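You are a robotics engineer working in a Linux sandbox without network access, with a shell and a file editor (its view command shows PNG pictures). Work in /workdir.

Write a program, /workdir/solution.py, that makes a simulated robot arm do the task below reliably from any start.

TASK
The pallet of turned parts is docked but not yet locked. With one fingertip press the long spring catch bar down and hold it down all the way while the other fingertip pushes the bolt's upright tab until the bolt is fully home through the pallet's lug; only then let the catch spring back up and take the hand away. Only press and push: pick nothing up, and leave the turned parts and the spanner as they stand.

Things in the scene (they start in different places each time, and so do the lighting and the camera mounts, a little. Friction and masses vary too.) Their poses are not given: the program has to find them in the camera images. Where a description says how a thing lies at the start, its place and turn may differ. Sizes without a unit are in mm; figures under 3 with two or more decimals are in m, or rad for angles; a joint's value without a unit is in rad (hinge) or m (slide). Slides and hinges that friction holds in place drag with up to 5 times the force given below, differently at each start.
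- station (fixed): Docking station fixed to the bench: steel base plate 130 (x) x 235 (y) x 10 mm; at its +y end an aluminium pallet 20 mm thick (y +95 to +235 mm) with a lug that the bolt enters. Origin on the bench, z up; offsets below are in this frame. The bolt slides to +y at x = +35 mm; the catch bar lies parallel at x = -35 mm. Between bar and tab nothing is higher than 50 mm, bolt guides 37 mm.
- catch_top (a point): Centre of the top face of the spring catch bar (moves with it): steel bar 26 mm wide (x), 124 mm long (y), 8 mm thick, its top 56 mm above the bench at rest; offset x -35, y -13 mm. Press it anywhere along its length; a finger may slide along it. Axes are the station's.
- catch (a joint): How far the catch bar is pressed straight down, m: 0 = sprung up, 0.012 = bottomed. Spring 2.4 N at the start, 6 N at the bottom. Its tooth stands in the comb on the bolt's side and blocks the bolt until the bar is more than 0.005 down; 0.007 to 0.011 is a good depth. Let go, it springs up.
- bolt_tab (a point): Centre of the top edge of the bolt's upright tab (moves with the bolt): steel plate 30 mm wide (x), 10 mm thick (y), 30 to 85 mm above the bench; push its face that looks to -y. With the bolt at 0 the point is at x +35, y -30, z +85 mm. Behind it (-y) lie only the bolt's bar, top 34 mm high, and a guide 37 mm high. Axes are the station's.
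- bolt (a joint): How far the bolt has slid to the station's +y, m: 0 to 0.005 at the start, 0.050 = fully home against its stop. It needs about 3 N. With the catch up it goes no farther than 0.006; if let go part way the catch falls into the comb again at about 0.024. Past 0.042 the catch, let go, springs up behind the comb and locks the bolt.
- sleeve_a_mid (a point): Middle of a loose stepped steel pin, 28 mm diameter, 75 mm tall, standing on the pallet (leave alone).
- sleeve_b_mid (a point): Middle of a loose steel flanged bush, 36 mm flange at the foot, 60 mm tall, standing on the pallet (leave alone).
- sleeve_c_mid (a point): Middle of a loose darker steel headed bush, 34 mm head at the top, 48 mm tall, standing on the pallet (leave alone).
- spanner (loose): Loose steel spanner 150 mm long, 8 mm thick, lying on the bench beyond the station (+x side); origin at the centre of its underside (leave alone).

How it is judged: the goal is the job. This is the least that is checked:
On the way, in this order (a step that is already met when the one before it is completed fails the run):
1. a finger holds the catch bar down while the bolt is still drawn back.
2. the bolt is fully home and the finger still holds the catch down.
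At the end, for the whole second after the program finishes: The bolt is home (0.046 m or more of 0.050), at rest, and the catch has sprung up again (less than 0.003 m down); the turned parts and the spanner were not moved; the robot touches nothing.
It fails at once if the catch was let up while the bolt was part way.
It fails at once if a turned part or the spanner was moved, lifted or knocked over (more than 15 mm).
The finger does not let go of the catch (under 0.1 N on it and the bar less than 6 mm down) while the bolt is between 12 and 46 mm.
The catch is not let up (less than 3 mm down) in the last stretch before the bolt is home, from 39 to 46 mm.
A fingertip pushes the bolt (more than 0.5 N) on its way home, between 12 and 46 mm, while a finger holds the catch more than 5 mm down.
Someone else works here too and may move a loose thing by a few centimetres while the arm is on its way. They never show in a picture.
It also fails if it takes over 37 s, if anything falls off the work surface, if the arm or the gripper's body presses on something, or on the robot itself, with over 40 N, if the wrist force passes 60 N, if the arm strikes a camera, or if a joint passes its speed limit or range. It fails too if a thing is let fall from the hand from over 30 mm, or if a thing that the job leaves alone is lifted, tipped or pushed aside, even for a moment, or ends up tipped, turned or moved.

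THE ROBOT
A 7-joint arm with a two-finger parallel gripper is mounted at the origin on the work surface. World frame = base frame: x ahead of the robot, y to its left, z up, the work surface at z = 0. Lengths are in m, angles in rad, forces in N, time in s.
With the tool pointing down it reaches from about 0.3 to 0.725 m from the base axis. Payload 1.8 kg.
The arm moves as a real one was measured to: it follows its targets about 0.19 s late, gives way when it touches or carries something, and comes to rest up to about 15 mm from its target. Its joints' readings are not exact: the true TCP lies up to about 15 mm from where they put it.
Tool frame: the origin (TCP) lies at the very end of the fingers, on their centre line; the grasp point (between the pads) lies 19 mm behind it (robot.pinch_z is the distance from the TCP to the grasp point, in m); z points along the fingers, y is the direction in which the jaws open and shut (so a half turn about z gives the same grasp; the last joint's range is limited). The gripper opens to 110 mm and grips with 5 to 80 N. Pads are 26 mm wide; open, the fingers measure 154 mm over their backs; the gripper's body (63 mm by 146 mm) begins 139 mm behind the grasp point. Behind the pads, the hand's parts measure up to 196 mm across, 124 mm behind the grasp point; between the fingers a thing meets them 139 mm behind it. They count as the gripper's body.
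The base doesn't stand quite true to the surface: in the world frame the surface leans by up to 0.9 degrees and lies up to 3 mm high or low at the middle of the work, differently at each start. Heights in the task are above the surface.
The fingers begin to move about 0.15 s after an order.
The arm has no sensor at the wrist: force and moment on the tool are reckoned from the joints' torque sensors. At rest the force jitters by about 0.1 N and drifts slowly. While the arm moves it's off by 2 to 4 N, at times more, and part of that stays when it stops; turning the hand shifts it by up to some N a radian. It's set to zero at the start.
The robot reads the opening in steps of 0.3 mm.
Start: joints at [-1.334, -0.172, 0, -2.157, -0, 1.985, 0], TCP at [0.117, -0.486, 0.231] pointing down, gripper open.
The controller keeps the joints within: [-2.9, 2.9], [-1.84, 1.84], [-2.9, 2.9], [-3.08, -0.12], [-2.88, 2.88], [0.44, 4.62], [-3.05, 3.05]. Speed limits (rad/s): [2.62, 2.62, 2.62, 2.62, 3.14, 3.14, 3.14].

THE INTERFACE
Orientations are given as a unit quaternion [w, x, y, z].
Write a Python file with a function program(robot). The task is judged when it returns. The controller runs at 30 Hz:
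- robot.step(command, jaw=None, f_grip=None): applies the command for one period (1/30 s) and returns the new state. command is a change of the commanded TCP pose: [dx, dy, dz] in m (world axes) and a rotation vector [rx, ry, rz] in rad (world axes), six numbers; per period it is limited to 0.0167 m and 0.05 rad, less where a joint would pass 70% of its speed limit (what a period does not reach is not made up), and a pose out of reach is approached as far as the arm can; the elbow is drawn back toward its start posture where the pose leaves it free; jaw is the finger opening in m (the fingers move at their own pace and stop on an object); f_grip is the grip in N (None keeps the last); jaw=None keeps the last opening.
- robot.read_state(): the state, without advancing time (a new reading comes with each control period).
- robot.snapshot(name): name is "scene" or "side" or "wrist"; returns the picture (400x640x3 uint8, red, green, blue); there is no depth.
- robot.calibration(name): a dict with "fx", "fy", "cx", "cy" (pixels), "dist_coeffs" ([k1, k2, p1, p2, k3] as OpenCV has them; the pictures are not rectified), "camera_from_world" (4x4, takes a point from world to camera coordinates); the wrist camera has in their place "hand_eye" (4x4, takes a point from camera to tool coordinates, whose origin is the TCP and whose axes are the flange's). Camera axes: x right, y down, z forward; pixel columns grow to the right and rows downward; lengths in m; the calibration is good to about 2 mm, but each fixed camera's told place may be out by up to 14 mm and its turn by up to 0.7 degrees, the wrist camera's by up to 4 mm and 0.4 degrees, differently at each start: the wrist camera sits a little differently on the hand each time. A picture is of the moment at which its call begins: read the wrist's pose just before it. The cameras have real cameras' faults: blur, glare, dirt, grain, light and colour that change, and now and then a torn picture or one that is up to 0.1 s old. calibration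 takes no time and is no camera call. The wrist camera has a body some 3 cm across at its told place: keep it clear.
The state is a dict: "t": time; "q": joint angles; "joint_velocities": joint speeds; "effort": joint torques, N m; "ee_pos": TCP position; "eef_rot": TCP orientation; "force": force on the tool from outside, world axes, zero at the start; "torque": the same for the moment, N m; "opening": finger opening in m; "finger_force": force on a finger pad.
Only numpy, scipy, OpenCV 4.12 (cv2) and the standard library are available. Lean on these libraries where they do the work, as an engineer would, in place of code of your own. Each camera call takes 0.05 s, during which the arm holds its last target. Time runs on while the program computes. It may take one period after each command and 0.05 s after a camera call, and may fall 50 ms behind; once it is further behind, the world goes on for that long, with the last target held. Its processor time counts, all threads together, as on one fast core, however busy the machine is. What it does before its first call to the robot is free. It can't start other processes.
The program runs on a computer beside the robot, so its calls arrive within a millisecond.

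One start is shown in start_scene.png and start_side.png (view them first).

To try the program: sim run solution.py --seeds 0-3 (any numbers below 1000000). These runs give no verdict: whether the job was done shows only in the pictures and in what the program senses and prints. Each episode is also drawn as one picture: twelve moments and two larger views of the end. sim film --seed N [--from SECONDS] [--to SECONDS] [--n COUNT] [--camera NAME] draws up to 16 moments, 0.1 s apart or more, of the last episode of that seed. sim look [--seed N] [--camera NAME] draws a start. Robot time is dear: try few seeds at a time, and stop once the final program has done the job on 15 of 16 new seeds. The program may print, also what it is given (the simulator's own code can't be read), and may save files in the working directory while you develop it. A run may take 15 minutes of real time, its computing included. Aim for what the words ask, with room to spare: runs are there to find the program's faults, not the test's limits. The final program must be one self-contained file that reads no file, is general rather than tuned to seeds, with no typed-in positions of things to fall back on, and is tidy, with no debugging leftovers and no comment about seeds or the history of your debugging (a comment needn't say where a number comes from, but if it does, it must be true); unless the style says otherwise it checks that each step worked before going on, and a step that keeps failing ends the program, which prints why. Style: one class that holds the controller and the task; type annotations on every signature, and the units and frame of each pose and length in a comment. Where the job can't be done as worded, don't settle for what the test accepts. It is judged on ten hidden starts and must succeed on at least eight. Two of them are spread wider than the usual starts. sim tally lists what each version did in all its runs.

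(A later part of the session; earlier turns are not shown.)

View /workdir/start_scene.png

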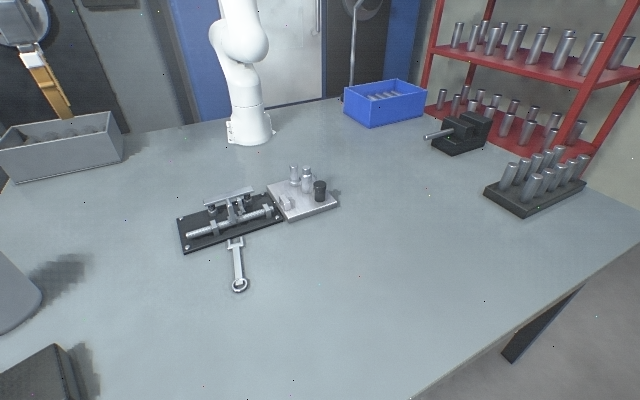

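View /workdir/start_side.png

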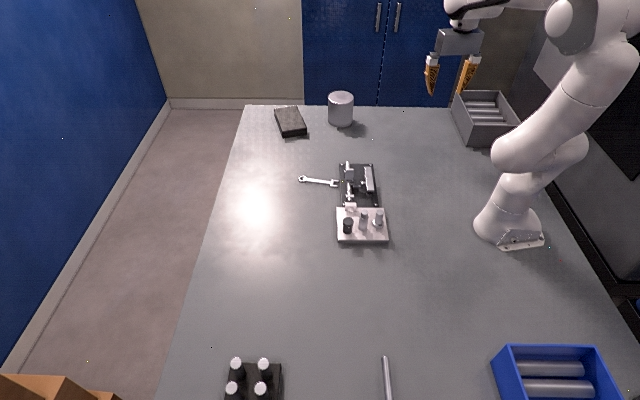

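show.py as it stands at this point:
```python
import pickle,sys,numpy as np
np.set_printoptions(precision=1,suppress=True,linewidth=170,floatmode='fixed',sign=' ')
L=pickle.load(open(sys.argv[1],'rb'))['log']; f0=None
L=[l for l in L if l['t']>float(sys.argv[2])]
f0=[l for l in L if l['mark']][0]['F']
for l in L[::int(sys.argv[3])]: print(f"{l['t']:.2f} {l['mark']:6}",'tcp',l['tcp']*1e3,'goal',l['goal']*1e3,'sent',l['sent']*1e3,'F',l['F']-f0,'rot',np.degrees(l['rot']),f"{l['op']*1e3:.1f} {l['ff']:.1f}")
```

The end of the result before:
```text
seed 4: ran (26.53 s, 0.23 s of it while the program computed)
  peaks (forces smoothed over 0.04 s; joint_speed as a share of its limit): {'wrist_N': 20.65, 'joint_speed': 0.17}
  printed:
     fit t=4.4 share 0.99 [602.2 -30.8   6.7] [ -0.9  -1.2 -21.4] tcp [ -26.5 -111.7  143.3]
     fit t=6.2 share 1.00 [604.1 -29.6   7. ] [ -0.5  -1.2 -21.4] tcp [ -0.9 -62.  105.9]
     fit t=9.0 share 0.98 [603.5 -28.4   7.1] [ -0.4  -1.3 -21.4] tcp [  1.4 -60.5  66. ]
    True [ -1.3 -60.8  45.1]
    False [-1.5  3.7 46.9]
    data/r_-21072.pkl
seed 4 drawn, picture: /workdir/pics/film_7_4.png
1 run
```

```bash
cd /workdir; python3 show.py data/r_-21072.pkl 6 4; python3 -c "
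import pickle,cv2,numpy as np
S=pickle.load(open('data/r_-21072.pkl','rb'))['shots'][-6:]
t=[cv2.resize(s['im'][0:300,180:480,::-1],None,fx=2,fy=2,interpolation=cv2.INTER_CUBIC) for s in S]
cv2.imwrite('z.png',np.vstack([np.hstack(t[:3]),np.hstack(t[3:])]))"
```

View /workdir/z.png

View /workdir/pics/film_7_4.png

```text
6.02        tcp [ -0.7 -60.7 106.0] goal [  0.0 -60.0 105.0] sent [  8.0 -62.7 103.4] F [-3.0  0.6  0.7] rot [ 0.2  0.2  0.1] 67.0 0.0
6.15        tcp [  0.1 -60.9 105.8] goal [  0.0 -60.0 105.0] sent [  8.0 -62.7 103.4] F [-2.6  0.3 -0.2] rot [ 0.1  0.1  0.0] 67.0 0.0
6.33        tcp [ -0.9 -61.9 105.7] goal [ -1.1 -61.1 104.0] sent [  6.9 -63.5 102.2] F [-2.5 -0.1  0.7] rot [-0.0  0.1  0.1] 67.0 0.0
6.47        tcp [ -0.5 -61.8 105.4] goal [ -1.0 -60.9  99.7] sent [  6.9 -63.2  97.7] F [-2.7 -0.1  0.7] rot [-0.1  0.0  0.1] 67.0 0.0
6.60        tcp [  0.6 -61.5 103.4] goal [ -0.8 -60.8  93.2] sent [  6.7 -62.7  90.7] F [-2.4 -0.4  2.6] rot [-0.2 -0.0  0.1] 67.0 0.0
6.73        tcp [  2.2 -60.9  98.5] goal [ -0.6 -60.5  85.6] sent [  6.2 -62.4  82.1] F [-0.4 -0.7  2.6] rot [-0.2 -0.1  0.0] 67.0 0.0
6.87        tcp [  3.7 -60.4  90.8] goal [ -0.4 -60.3  77.9] sent [  5.3 -62.2  73.3] F [ 0.0 -0.3  1.7] rot [-0.2 -0.1  0.0] 67.0 0.0
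7.00        tcp [  4.0 -60.1  81.3] goal [ -0.2 -60.1  71.4] sent [  4.0 -62.1  65.8] F [-0.4 -1.6  1.9] rot [-0.2 -0.0  0.0] 67.0 0.0
7.13        tcp [  3.2 -60.3  72.1] goal [ -0.0 -60.0  67.1] sent [  2.7 -62.0  61.3] F [-0.4 -0.4  1.9] rot [-0.3  0.0  0.0] 67.0 0.0
7.27        tcp [  1.9 -60.6  65.4] goal [  0.0 -60.0  66.0] sent [  1.8 -61.9  60.7] F [ 0.1  0.1  2.1] rot [-0.3  0.1  0.0] 67.0 0.0
7.40        tcp [  0.9 -60.9  62.7] goal [  0.0 -60.0  66.0] sent [  1.3 -61.7  61.6] F [-0.2  1.3  1.8] rot [-0.3  0.2  0.0] 67.0 0.0
7.53        tcp [  1.2 -60.9  62.6] goal [  0.0 -60.0  66.0] sent [  1.0 -61.4  62.8] F [-0.4  1.1  1.3] rot [-0.3  0.1  0.0] 67.0 0.0
7.67        tcp [  1.6 -60.9  62.7] goal [  0.0 -60.0  66.0] sent [  0.6 -61.0  63.9] F [-0.7  0.9  0.8] rot [-0.4  0.0  0.1] 67.0 0.0
7.80        tcp [  1.8 -61.1  62.7] goal [  0.0 -60.0  66.0] sent [  0.0 -60.7  65.0] F [-0.4  1.3  0.4] rot [-0.4 -0.0  0.1] 67.0 0.0
7.93        tcp [  1.9 -61.3  62.7] goal [  0.0 -60.0  66.0] sent [ -0.6 -60.3  66.1] F [-0.5  1.8  0.5] rot [-0.5 -0.0  0.1] 67.0 0.0
8.07        tcp [  2.1 -61.5  63.0] goal [  0.0 -60.0  66.0] sent [ -1.2 -59.9  67.2] F [-0.5  2.2 -0.0] rot [-0.5 -0.1  0.1] 67.0 0.0
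8.20        tcp [  2.5 -61.3  64.0] goal [  0.0 -60.0  66.0] sent [ -2.0 -59.4  68.0] F [-0.4  2.6 -0.6] rot [-0.4 -0.2 -0.0] 67.0 0.0
8.33        tcp [  2.9 -60.6  65.2] goal [  0.0 -60.0  66.0] sent [ -2.9 -59.1  68.5] F [-1.4  2.6  0.1] rot [-0.3 -0.2 -0.2] 67.0 0.0
8.47        tcp [  2.8 -60.0  66.1] goal [  0.0 -60.0  66.0] sent [ -3.8 -59.0  68.7] F [-1.3  2.3 -0.3] rot [-0.2 -0.3 -0.3] 67.0 0.0
8.60        tcp [  2.2 -59.6  66.4] goal [  0.0 -60.0  66.0] sent [ -4.7 -59.0  68.6] F [-0.7  1.8 -0.6] rot [-0.1 -0.3 -0.4] 67.0 0.0
8.73        tcp [  1.3 -59.6  66.3] goal [  0.0 -60.0  66.0] sent [ -5.3 -59.2  68.5] F [-0.3  1.0 -0.5] rot [-0.1 -0.2 -0.5] 67.0 0.0
8.87        tcp [  0.6 -59.7  66.1] goal [  0.0 -60.0  66.0] sent [ -5.3 -59.2  68.5] F [-0.2  0.2 -0.2] rot [-0.0 -0.1 -0.5] 67.0 0.0
9.00        tcp [  0.3 -59.7  66.0] goal [  0.0 -60.0  66.0] sent [ -5.3 -59.2  68.5] F [ 0.0  0.1 -0.0] rot [-0.0 -0.1 -0.6] 67.0 0.0
9.18 press  tcp [  1.3 -60.5  66.0] goal [  1.0 -60.7  64.7] sent [ -4.4 -60.0  67.1] F [-0.1  0.1  0.2] rot [-0.1 -0.1 -0.6] 67.0 0.0
9.32 press  tcp [  0.9 -60.6  65.6] goal [  1.0 -60.7  63.3] sent [ -4.5 -60.0  65.8] F [-0.3 -0.4  0.2] rot [-0.1 -0.1 -0.5] 67.0 0.0
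9.45 press  tcp [  0.0 -60.9  64.9] goal [  0.9 -60.7  62.0] sent [ -4.4 -60.0  64.1] F [-0.3 -0.4  1.6] rot [-0.1  0.0 -0.4] 67.0 0.0
9.58 press  tcp [ -0.9 -61.2  64.2] goal [  0.9 -60.7  60.7] sent [ -4.0 -59.9  62.3] F [ 0.0 -0.9  1.5] rot [-0.1  0.1 -0.2] 67.0 0.0
9.72 press  tcp [ -1.7 -61.5  63.4] goal [  0.9 -60.6  59.3] sent [ -3.3 -59.7  60.3] F [ 0.4 -0.6  1.4] rot [-0.1  0.2 -0.1] 67.0 0.0
9.85 press  tcp [ -1.9 -61.5  62.5] goal [  0.8 -60.6  58.0] sent [ -2.4 -59.4  58.1] F [ 0.8 -0.6  1.4] rot [-0.1  0.1 -0.0] 67.0 0.0
9.98 press  tcp [ -1.9 -61.4  61.7] goal [  0.8 -60.6  56.7] sent [ -1.6 -59.1  55.7] F [ 0.9 -0.4  1.5] rot [-0.0  0.0  0.0] 67.0 0.0
10.12 press  tcp [ -1.8 -61.3  60.6] goal [  0.8 -60.6  55.3] sent [ -0.7 -58.8  53.2] F [-0.3 -0.5  1.5] rot [ 0.0 -0.1  0.0] 67.0 0.0
10.25 press  tcp [ -1.5 -61.1  58.9] goal [  0.7 -60.5  54.0] sent [  0.1 -58.5  50.7] F [-1.1 -0.3  1.9] rot [ 0.0 -0.1  0.0] 67.0 0.0
10.38 press  tcp [ -1.4 -61.1  57.0] goal [  0.7 -60.5  52.7] sent [  0.8 -58.3  48.4] F [-2.2 -1.2  3.8] rot [ 0.0 -0.1  0.0] 67.0 0.8
10.52 press  tcp [ -1.5 -61.1  55.7] goal [  0.7 -60.5  51.3] sent [  1.5 -58.1  46.2] F [-2.9 -1.2  5.4] rot [ 0.0 -0.0  0.0] 67.0 1.0
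10.65 press  tcp [ -1.5 -61.0  54.3] goal [  0.6 -60.5  50.0] sent [  2.2 -57.9  44.0] F [-2.9 -1.0  5.1] rot [ 0.0  0.0  0.0] 67.0 1.2
10.78 press  tcp [ -1.5 -61.0  52.6] goal [  0.6 -60.4  48.7] sent [  2.9 -57.7  41.8] F [-3.8 -1.3  4.9] rot [-0.0  0.0  0.0] 67.0 1.5
10.92 press  tcp [ -1.5 -61.0  51.0] goal [  0.6 -60.4  47.3] sent [  3.5 -57.5  39.7] F [-4.3 -0.3  5.8] rot [-0.0  0.1  0.0] 67.0 1.7
11.05 press  tcp [ -1.5 -61.0  49.4] goal [  0.5 -60.4  46.0] sent [  4.2 -57.3  37.8] F [-3.8 -0.3  6.6] rot [-0.0  0.1  0.0] 67.0 1.9
11.18 press  tcp [ -1.4 -60.9  48.0] goal [  0.5 -60.4  44.7] sent [  4.8 -57.1  35.9] F [-4.4 -0.2  7.0] rot [-0.0  0.1  0.0] 67.0 2.1
11.32 press  tcp [ -1.4 -60.9  46.6] goal [  0.5 -60.3  43.3] sent [  5.5 -56.9  34.0] F [-5.3 -0.2  7.5] rot [-0.0  0.2  0.0] 67.0 2.3
11.45 press  tcp [ -1.4 -60.9  45.5] goal [  0.4 -60.3  42.0] sent [  6.1 -56.7  32.1] F [-5.9  0.0 10.9] rot [-0.0  0.2  0.0] 67.0 4.0
11.58 press  tcp [ -1.4 -60.9  45.5] goal [  0.4 -60.3  40.7] sent [  6.6 -56.5  30.0] F [-6.3 -0.2 10.7] rot [-0.0  0.2  0.0] 67.0 3.9
11.72 press  tcp [ -1.3 -60.8  45.4] goal [  0.4 -60.3  39.3] sent [  7.2 -56.3  27.5] F [-6.2 -0.1 11.5] rot [-0.0  0.2  0.0] 67.0 4.2
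11.85 press  tcp [ -1.3 -60.9  45.2] goal [  0.3 -60.2  38.0] sent [  7.7 -56.1  24.5] F [-6.6 -0.2 13.2] rot [-0.0  0.2  0.0] 67.0 5.1
11.98 press  tcp [ -1.3 -60.8  45.1] goal [  0.3 -60.2  36.7] sent [  8.2 -55.9  21.2] F [-7.1 -0.2 15.1] rot [-0.0  0.2  0.0] 67.0 6.0
12.12 hold   tcp [ -1.2 -60.9  44.9] goal [  0.3 -60.2  36.7] sent [  8.2 -55.9  21.2] F [-7.2 -0.4 16.3] rot [-0.0  0.2  0.0] 67.0 6.7
12.25 hold   tcp [ -1.2 -60.8  44.9] goal [  0.3 -60.2  36.7] sent [  8.2 -55.9  21.2] F [-7.2 -0.2 16.3] rot [-0.0  0.2  0.0] 67.0 6.7
12.38 hold   tcp [ -1.2 -60.8  44.9] goal [  0.3 -60.2  36.7] sent [  8.2 -55.9  21.2] F [-7.2 -0.1 16.5] rot [-0.0  0.2  0.0] 67.0 6.7
12.57 ease   tcp [ -1.2 -60.8  44.9] goal [  0.3 -60.2  36.9] sent [  8.2 -55.9  21.4] F [-7.2 -0.2 16.5] rot [-0.0  0.2  0.0] 67.0 6.8
12.70 ease   tcp [ -1.2 -60.8  44.9] goal [  0.2 -60.1  40.5] sent [  8.1 -55.8  25.0] F [-7.2 -0.2 16.5] rot [-0.0  0.2  0.0] 67.0 6.8
12.83 ease   tcp [ -1.2 -60.8  45.0] goal [  0.0 -60.0  45.3] sent [  8.0 -55.7  29.8] F [-7.2 -0.2 16.0] rot [-0.0  0.2  0.0] 67.0 6.6
12.97 ease   tcp [ -1.0 -60.8  45.1] goal [ -0.0 -60.0  46.9] sent [  8.0 -55.6  31.3] F [-8.0 -0.5 15.1] rot [-0.0  0.2  0.1] 67.0 6.1
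13.10 ease   tcp [ -1.0 -60.7  45.1] goal [ -0.0 -60.0  46.9] sent [  8.4 -55.4  31.4] F [-7.9 -0.4 14.5] rot [-0.0  0.1  0.1] 67.0 5.9
13.23 ease   tcp [ -1.0 -60.7  45.1] goal [ -0.0 -60.0  46.9] sent [  8.7 -55.1  32.0] F [-8.0 -0.4 14.5] rot [-0.1  0.1  0.1] 67.0 5.8
13.37 ease   tcp [ -0.9 -60.7  45.2] goal [ -0.0 -60.0  46.9] sent [  9.0 -54.9  32.6] F [-7.8 -0.2 14.0] rot [-0.1  0.1  0.1] 67.0 5.5
13.50 ease   tcp [ -0.8 -60.6  45.2] goal [ -0.0 -60.0  46.9] sent [  9.3 -54.7  33.1] F [-7.9 -0.3 13.7] rot [-0.1  0.1  0.1] 67.0 5.4
13.63 ease   tcp [ -0.8 -60.6  45.3] goal [ -0.0 -60.0  46.9] sent [  9.6 -54.4  33.7] F [-8.0 -0.3 13.6] rot [-0.1  0.1  0.1] 67.0 5.4
13.77 ease   tcp [ -0.7 -60.6  45.3] goal [ -0.0 -60.0  46.9] sent [  9.8 -54.2  34.2] F [-7.8 -0.2 12.5] rot [-0.1  0.1  0.0] 67.0 4.9
13.90 ease   tcp [ -0.7 -60.6  45.4] goal [ -0.0 -60.0  46.9] sent [ 10.0 -54.1  34.8] F [-7.6 -0.1 12.5] rot [-0.1  0.1  0.0] 67.0 4.9
14.03 ease   tcp [ -0.6 -60.5  45.4] goal [ -0.0 -60.0  46.9] sent [ 10.3 -53.9  35.3] F [-7.5 -0.3 12.2] rot [-0.1  0.1  0.0] 67.0 4.7
14.17 ease   tcp [ -0.6 -60.5  45.4] goal [ -0.0 -60.0  46.9] sent [ 10.5 -53.7  35.8] F [-7.4 -0.3 11.7] rot [-0.0  0.1  0.0] 67.0 4.6
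14.30 ease   tcp [ -0.5 -60.5  45.5] goal [ -0.0 -60.0  46.9] sent [ 10.6 -53.5  36.2] F [-7.5 -0.3 11.7] rot [-0.0  0.1  0.0] 67.0 4.5
14.43 ease   tcp [ -0.4 -60.4  45.6] goal [ -0.0 -60.0  46.9] sent [ 10.8 -53.4  36.7] F [-6.9  0.0 10.5] rot [-0.0  0.1  0.0] 67.0 4.1
14.57 ease   tcp [  0.2 -60.1  45.8] goal [ -0.0 -60.0  46.9] sent [ 10.9 -53.3  37.1] F [-5.8  0.1  9.1] rot [-0.0 -0.0  0.0] 67.0 3.2
14.70 ease   tcp [  1.6 -59.3  46.2] goal [ -0.0 -60.0  46.9] sent [ 10.8 -53.3  37.3] F [-5.1  0.3  7.2] rot [ 0.1 -0.3  0.0] 67.0 2.4
14.83 ease   tcp [  2.4 -58.9  46.4] goal [ -0.0 -60.0  46.9] sent [ 10.8 -53.3  37.3] F [-4.8 -0.3  7.3] rot [ 0.1 -0.4  0.0] 67.0 2.4
15.02 push   tcp [  2.4 -58.9  46.4] goal [ -0.0 -58.7  46.9] sent [ 10.4 -52.1  37.4] F [-4.7 -0.5  7.1] rot [ 0.1 -0.4  0.0] 67.0 2.4
15.15 push   tcp [  2.4 -58.7  46.4] goal [ -0.0 -56.0  46.9] sent [  9.6 -49.8  37.6] F [-3.9 -1.4  6.9] rot [ 0.1 -0.4  0.0] 67.0 2.4
15.28 push   tcp [  2.5 -58.2  46.5] goal [ -0.0 -53.4  46.9] sent [  8.8 -47.1  37.7] F [-3.0 -1.9  6.1] rot [ 0.1 -0.4  0.1] 67.0 2.4
15.42 push   tcp [  2.9 -56.7  47.1] goal [ -0.0 -50.7  46.9] sent [  7.9 -43.8  37.8] F [-3.3 -2.2  7.4] rot [ 0.1 -0.5  0.2] 67.0 2.3
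15.55 push   tcp [  3.5 -53.9  47.9] goal [ -0.0 -48.0  46.9] sent [  6.9 -40.2  37.6] F [-1.6 -3.2  6.3] rot [ 0.2 -0.6  0.5] 67.0 2.2
15.68 push   tcp [  3.9 -50.4  48.2] goal [  0.0 -45.4  46.9] sent [  5.7 -36.8  37.2] F [-1.9 -3.5  7.0] rot [ 0.2 -0.7  0.8] 67.0 2.1
15.82 push   tcp [  4.0 -46.8  47.9] goal [ -0.0 -42.7  46.9] sent [  4.4 -33.7  36.8] F [-2.8 -3.5  7.6] rot [ 0.2 -0.7  0.8] 67.0 2.2
15.95 push   tcp [  4.1 -43.7  47.4] goal [ -0.0 -40.1  46.9] sent [  3.0 -30.9  36.5] F [-3.4 -7.1  8.8] rot [ 0.2 -0.7  0.6] 67.0 4.7
16.08 push   tcp [  4.1 -43.5  47.1] goal [ -0.0 -37.4  46.9] sent [  1.7 -27.8  36.4] F [-2.8 -6.5  8.0] rot [ 0.2 -0.7  0.2] 67.0 3.7
16.22 push   tcp [  4.0 -43.1  47.1] goal [ -0.0 -34.8  46.9] sent [  0.3 -24.0  36.3] F [-4.0 -8.1  7.6] rot [ 0.2 -0.7 -0.2] 67.0 4.3
16.35 push   tcp [  3.9 -42.8  47.1] goal [ -0.0 -32.1  46.9] sent [ -1.0 -19.4  36.3] F [ -3.6 -10.8   7.6] rot [ 0.2 -0.7 -0.5] 67.0 5.2
16.48 push   tcp [  3.8 -42.3  47.2] goal [ -0.0 -29.5  46.9] sent [ -2.3 -14.0  36.2] F [ -2.9 -11.7   8.5] rot [ 0.1 -0.5 -0.7] 67.0 5.7
16.62 push   tcp [  3.8 -39.5  47.3] goal [  0.0 -26.8  46.9] sent [-3.6 -8.1 36.1] F [ -1.8 -10.3   7.1] rot [ 0.0 -0.4 -0.8] 67.0 5.7
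16.75 push   tcp [  4.0 -34.1  47.3] goal [  0.0 -24.1  46.9] sent [-4.9 -2.6 36.0] F [ -1.3 -10.8   7.0] rot [ 0.0 -0.4 -0.6] 67.0 5.7
16.88 push   tcp [  4.3 -27.9  47.3] goal [  0.0 -21.5  46.9] sent [-6.3  1.8 35.8] F [ -1.2 -12.0   6.1] rot [ 0.1 -0.4 -0.4] 67.0 5.7
17.02 push   tcp [  4.5 -22.6  47.3] goal [ -0.0 -18.8  46.9] sent [-7.7  5.1 35.7] F [ -0.9 -11.4   6.9] rot [ 0.1 -0.4 -0.2] 67.0 5.7
17.15 push   tcp [  4.5 -18.8  47.2] goal [ -0.0 -16.2  46.9] sent [-9.2  7.7 35.6] F [ -1.4 -11.1   7.4] rot [ 0.1 -0.4 -0.1] 67.0 5.7
17.28 push   tcp [  4.2 -16.0  47.1] goal [ -0.0 -13.5  46.9] sent [-10.7  10.1  35.5] F [ -0.1 -11.3   7.0] rot [ 0.1 -0.3 -0.1] 67.0 5.7
17.42 push   tcp [  3.7 -13.8  47.0] goal [ -0.0 -10.9  46.9] sent [-12.0  12.6  35.4] F [  1.0 -10.8   6.9] rot [ 0.1 -0.3 -0.0] 67.0 5.7
17.55 push   tcp [  3.1 -11.5  46.9] goal [-0.0 -8.2 46.9] sent [-13.2  15.1  35.4] F [ 1.6 -9.5  6.8] rot [ 0.1 -0.2 -0.0] 67.0 5.7
17.68 push   tcp [ 2.3 -9.0 46.7] goal [-0.0 -5.5 46.9] sent [-14.1  17.8  35.4] F [ 2.4 -9.1  6.5] rot [ 0.0 -0.2 -0.0] 67.0 5.7
17.82 push   tcp [ 1.3 -6.4 46.6] goal [-0.0 -2.9 46.9] sent [-14.8  20.5  35.5] F [ 2.4 -8.7  6.7] rot [ 0.0 -0.1 -0.0] 67.0 5.7
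17.95 push   tcp [ 0.4 -3.7 46.5] goal [-0.0 -0.2 46.9] sent [-15.1  23.2  35.6] F [ 1.7 -9.0  6.6] rot [-0.0 -0.0 -0.0] 67.0 5.7
18.08 push   tcp [-0.4 -1.1 46.4] goal [-0.0  2.4 46.9] sent [-15.1  25.9  35.8] F [  2.2 -10.5   6.5] rot [-0.0  0.1 -0.0] 67.0 5.7
18.22 push   tcp [-1.0  1.4 46.4] goal [-0.0  5.1 46.9] sent [-14.9  28.7  35.9] F [  2.3 -11.3   6.4] rot [-0.1  0.1  0.0] 67.0 5.8
18.35 push   tcp [-1.4  3.2 46.4] goal [-0.0  7.7 46.9] sent [-14.5  31.5  36.1] F [  3.6 -12.9   5.8] rot [-0.1  0.2 -0.1] 67.0 6.5
18.48 push   tcp [-1.5  3.3 46.5] goal [  0.0  10.4  46.9] sent [-14.0  34.8  36.3] F [  2.9 -13.6   6.2] rot [-0.2  0.3 -0.2] 67.0 6.9
18.62 push   tcp [-1.5  3.4 46.6] goal [-0.0 13.0 46.9] sent [-13.5  39.1  36.4] F [  2.6 -15.4   6.1] rot [-0.3  0.4 -0.3] 67.0 7.6
18.75 push   tcp [-1.5  3.5 46.6] goal [-0.0 15.7 46.9] sent [-12.6  43.1  36.5] F [  1.7 -16.9   6.7] rot [-0.5  0.4 -0.4] 67.0 8.5
18.88 push   tcp [-1.5  3.6 46.7] goal [  0.0  18.4  46.9] sent [-11.1  46.4  36.5] F [  1.1 -18.0   7.1] rot [-0.6  0.4 -0.5] 67.0 9.1
19.02 push   tcp [-1.5  3.6 46.8] goal [-0.0 21.0 46.9] sent [-9.2 49.8 36.5] F [  0.5 -19.2   7.6] rot [-0.7  0.5 -0.5] 67.0 9.7
19.15 push   tcp [-1.5  3.7 46.9] goal [-0.0 23.7 46.9] sent [-7.1 53.3 36.4] F [ -0.5 -20.1   7.9] rot [-0.8  0.6 -0.5] 67.0 10.3
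19.28 hold   tcp [-1.4  3.7 47.0] goal [-0.0 25.0 46.9] sent [-5.9 55.1 36.4] F [ -1.5 -21.1   8.2] rot [-0.8  0.7 -0.5] 67.0 10.9
19.42 hold   tcp [-1.5  3.7 47.0] goal [-0.0 25.0 46.9] sent [-5.9 55.1 36.4] F [ -1.7 -21.1   8.5] rot [-0.9  0.8 -0.5] 67.0 11.1
19.55 hold   tcp [-1.5  3.7 47.0] goal [-0.0 25.0 46.9] sent [-5.9 55.1 36.4] F [ -1.7 -20.9   8.7] rot [-0.9  0.8 -0.4] 67.0 11.1
19.68 hold   tcp [-1.5  3.7 47.0] goal [-0.0 25.0 46.9] sent [-5.9 55.1 36.4] F [ -1.8 -20.7   8.7] rot [-0.9  0.8 -0.4] 67.0 11.2
19.87 back   tcp [-1.5  3.6 47.0] goal [  0.0  22.4  46.9] sent [-5.9 52.4 36.4] F [ -2.0 -20.6   8.7] rot [-1.0  0.8 -0.4] 67.0 11.2
20.00 back   tcp [-1.4  3.5 47.0] goal [-0.0 13.6 46.9] sent [-5.9 43.7 36.4] F [ -2.6 -18.5   8.5] rot [-1.0  0.8 -0.4] 67.0 10.3
20.13 back   tcp [-1.3  3.2 47.0] goal [  0.0   4.1  46.9] sent [-5.9 34.2 36.4] F [ -3.4 -15.2   7.9] rot [-1.0  0.8 -0.5] 67.0 8.8
20.27 back   tcp [-1.3  3.0 47.0] goal [ 0.0 -0.3 46.9] sent [-5.9 29.7 36.4] F [ -3.1 -12.3   8.0] rot [-1.0  0.8 -0.5] 67.0 7.5
20.40 back   tcp [-1.3  2.9 46.9] goal [ 0.0 -0.3 46.9] sent [-5.4 29.6 36.4] F [ -3.1 -11.5   8.3] rot [-1.0  0.8 -0.4] 67.0 7.6
20.53 back   tcp [-1.4  2.8 46.9] goal [ 0.0 -0.3 46.9] sent [-5.0 28.6 36.4] F [ -2.6 -11.1   8.6] rot [-0.9  0.8 -0.3] 67.0 7.5
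20.67 back   tcp [-1.4  2.8 46.9] goal [ 0.0 -0.3 46.9] sent [-4.5 27.5 36.4] F [ -2.4 -10.7   8.6] rot [-0.7  0.9 -0.2] 67.0 7.4
20.80 back   tcp [-1.3  2.8 46.7] goal [ 0.0 -0.3 46.9] sent [-4.0 26.5 36.4] F [ -2.7 -10.6   8.9] rot [-0.5  1.0 -0.1] 67.0 7.2
20.93 back   tcp [-1.0  2.8 46.0] goal [ 0.0 -0.3 46.9] sent [-3.6 25.4 36.5] F [ -3.9 -10.0   9.8] rot [-0.2  0.9  0.0] 67.0 7.0
21.07 back   tcp [-0.9  2.8 45.5] goal [ 0.0 -0.3 46.9] sent [-3.3 24.4 36.9] F [-4.8 -9.7 10.0] rot [-0.0  0.7  0.1] 67.0 7.7
21.20 back   tcp [-0.8  2.8 45.4] goal [ 0.0 -0.3 46.9] sent [-3.0 23.3 37.4] F [-4.4 -9.2 10.3] rot [ 0.1  0.5  0.1] 67.0 8.7
21.33 back   tcp [-0.8  2.9 45.5] goal [ 0.0 -0.3 46.9] sent [-2.7 22.3 37.9] F [-4.5 -9.0 10.0] rot [ 0.2  0.3  0.2] 67.0 8.9
21.47 back   tcp [-0.9  2.9 45.6] goal [ 0.0 -0.3 46.9] sent [-2.5 21.2 38.3] F [-4.4 -8.1  9.6] rot [ 0.2  0.2  0.2] 67.0 8.5
21.60 back   tcp [-0.9  2.9 45.7] goal [ 0.0 -0.3 46.9] sent [-2.2 20.1 38.8] F [-4.8 -7.6  9.6] rot [ 0.3  0.1  0.2] 67.0 8.0
21.73 back   tcp [-0.9  2.9 45.8] goal [ 0.0 -0.3 46.9] sent [-1.9 19.1 39.1] F [-4.6 -7.2  9.6] rot [ 0.3  0.1  0.2] 67.0 7.7
21.87 back   tcp [-0.9  2.9 45.8] goal [ 0.0 -0.3 46.9] sent [-1.6 18.0 39.5] F [-4.8 -6.8  9.5] rot [ 0.3  0.0  0.2] 67.0 7.4
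22.00 back   tcp [-0.9  2.8 45.8] goal [ 0.0 -0.3 46.9] sent [-1.3 17.2 39.8] F [-4.8 -6.4  9.6] rot [ 0.3  0.0  0.2] 67.0 7.2
22.13 back   tcp [-0.9  2.8 45.9] goal [ 0.0 -0.3 46.9] sent [-1.3 17.2 39.8] F [-4.8 -6.3  9.2] rot [ 0.3  0.0  0.2] 67.0 6.9
22.32 up     tcp [-0.9  2.8 45.9] goal [ 0.0 -0.3 47.1] sent [-1.3 16.9 40.0] F [-4.8 -6.2  9.3] rot [ 0.3  0.0  0.2] 67.0 6.9
22.45 up     tcp [-0.9  2.8 45.9] goal [-0.0 -0.3 50.7] sent [-1.0 15.9 44.0] F [-5.1 -6.0  8.7] rot [ 0.3  0.0  0.2] 67.0 6.7
22.58 up     tcp [-0.8  2.8 46.3] goal [ 0.0 -0.3 58.3] sent [-0.7 14.8 52.1] F [-5.0 -5.8  5.8] rot [ 0.3 -0.0  0.2] 67.0 5.0
22.72 up     tcp [-0.3  2.9 47.8] goal [ 0.0 -0.3 68.6] sent [-0.5 13.8 64.0] F [-5.5 -5.9  4.1] rot [ 0.4 -0.1  0.2] 67.0 4.7
22.85 up     tcp [  1.1   2.8  53.2] goal [ 0.0 -0.3 80.4] sent [-0.5 12.7 79.2] F [-4.2 -5.7  0.0] rot [ 0.5 -0.5  0.1] 67.0 3.8
22.98 up     tcp [  2.3   2.6  63.4] goal [ 0.0 -0.3 92.5] sent [-1.1 11.7 95.8] F [-2.2 -5.0 -2.2] rot [ 0.6 -0.8  0.1] 67.0 2.1
23.12 up     tcp [  2.5   2.4  77.6] goal [ -0.0  -0.3 103.7] sent [ -1.9  10.7 111.5] F [-3.2 -3.5 -0.6] rot [ 0.6 -1.0  0.1] 67.0 1.5
23.25 up     tcp [  4.4   4.1  96.5] goal [ -0.0  -0.3 112.8] sent [ -2.9   9.7 123.8] F [-2.7 -1.6  2.7] rot [ 0.7 -1.2  0.2] 67.0 0.0
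23.38 up     tcp [   5.0    7.6  115.2] goal [  0.0  -0.3 118.6] sent [ -4.5   7.8 129.9] F [-2.5 -1.9  0.2] rot [ 0.7 -1.3  0.5] 67.0 0.0
23.52 up     tcp [   3.6    7.9  126.6] goal [  0.1  -0.6 120.1] sent [ -5.5   5.4 129.9] F [-0.8 -0.4  1.4] rot [ 0.7 -1.1  0.5] 67.0 0.0
23.65 up     tcp [   1.8    7.1  129.3] goal [  3.2  -6.4 121.6] sent [ -2.5  -0.3 131.4] F [-1.4 -0.2 -0.1] rot [ 0.6 -0.9  0.5] 67.0 0.0
23.78 up     tcp [   1.6    4.8  129.0] goal [  9.4 -18.3 124.7] sent [  3.7 -12.2 134.5] F [-2.1 -0.6  0.5] rot [ 0.5 -0.7  0.4] 67.0 0.0
23.92 up     tcp [  4.6  -4.0 130.2] goal [ 17.8 -34.4 128.9] sent [ 12.2 -28.4 138.7] F [-4.2  1.0  1.4] rot [ 0.3 -0.6  0.3] 67.0 0.0
24.05 up     tcp [ 11.6 -20.3 134.3] goal [ 27.5 -52.9 133.8] sent [ 21.9 -46.9 143.6] F [-2.4  0.0  0.9] rot [ 0.2 -0.7  0.2] 67.0 0.0
24.18 up     tcp [ 20.5 -40.9 140.6] goal [ 37.4 -71.9 138.7] sent [ 31.8 -65.8 148.5] F [-2.3  0.6  2.2] rot [-0.0 -0.8  0.1] 67.0 0.0
24.32 up     tcp [ 29.6 -61.8 147.6] goal [ 46.6 -89.4 143.3] sent [ 41.0 -83.4 153.1] F [-3.2  0.3  0.7] rot [-0.1 -0.8  0.1] 67.0 0.0
24.45 up     tcp [ 38.4 -80.8 153.4] goal [  54.1 -103.7  147.0] sent [ 48.4 -97.6 156.8] F [-3.2  0.1  0.6] rot [-0.1 -0.9  0.0] 67.0 0.0
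24.58 up     tcp [ 46.2 -96.4 157.5] goal [  58.8 -112.7  149.4] sent [  53.2 -106.7  159.2] F [-2.5  0.5  1.3] rot [-0.1 -0.9  0.0] 67.0 0.0
24.72 up     tcp [  52.3 -107.2  159.9] goal [  60.0 -115.0  150.0] sent [  54.4 -109.0  159.8] F [-2.3  0.4  2.5] rot [-0.1 -0.8  0.0] 67.0 0.0
24.85 up     tcp [  55.6 -111.9  160.6] goal [  60.0 -115.0  150.0] sent [  54.4 -109.0  159.8] F [-2.0 -0.1  0.6] rot [-0.1 -0.8  0.0] 67.0 0.0
24.98 up     tcp [  56.5 -112.0  160.2] goal [  60.0 -115.0  150.0] sent [  54.4 -109.0  159.8] F [-3.0  0.3  0.6] rot [-0.2 -0.8  0.1] 67.0 0.0
25.12 up     tcp [  56.6 -111.7  159.7] goal [  60.0 -115.0  150.0] sent [  54.4 -109.0  159.8] F [-2.6  0.3  0.7] rot [-0.2 -0.8  0.1] 67.0 0.0
```

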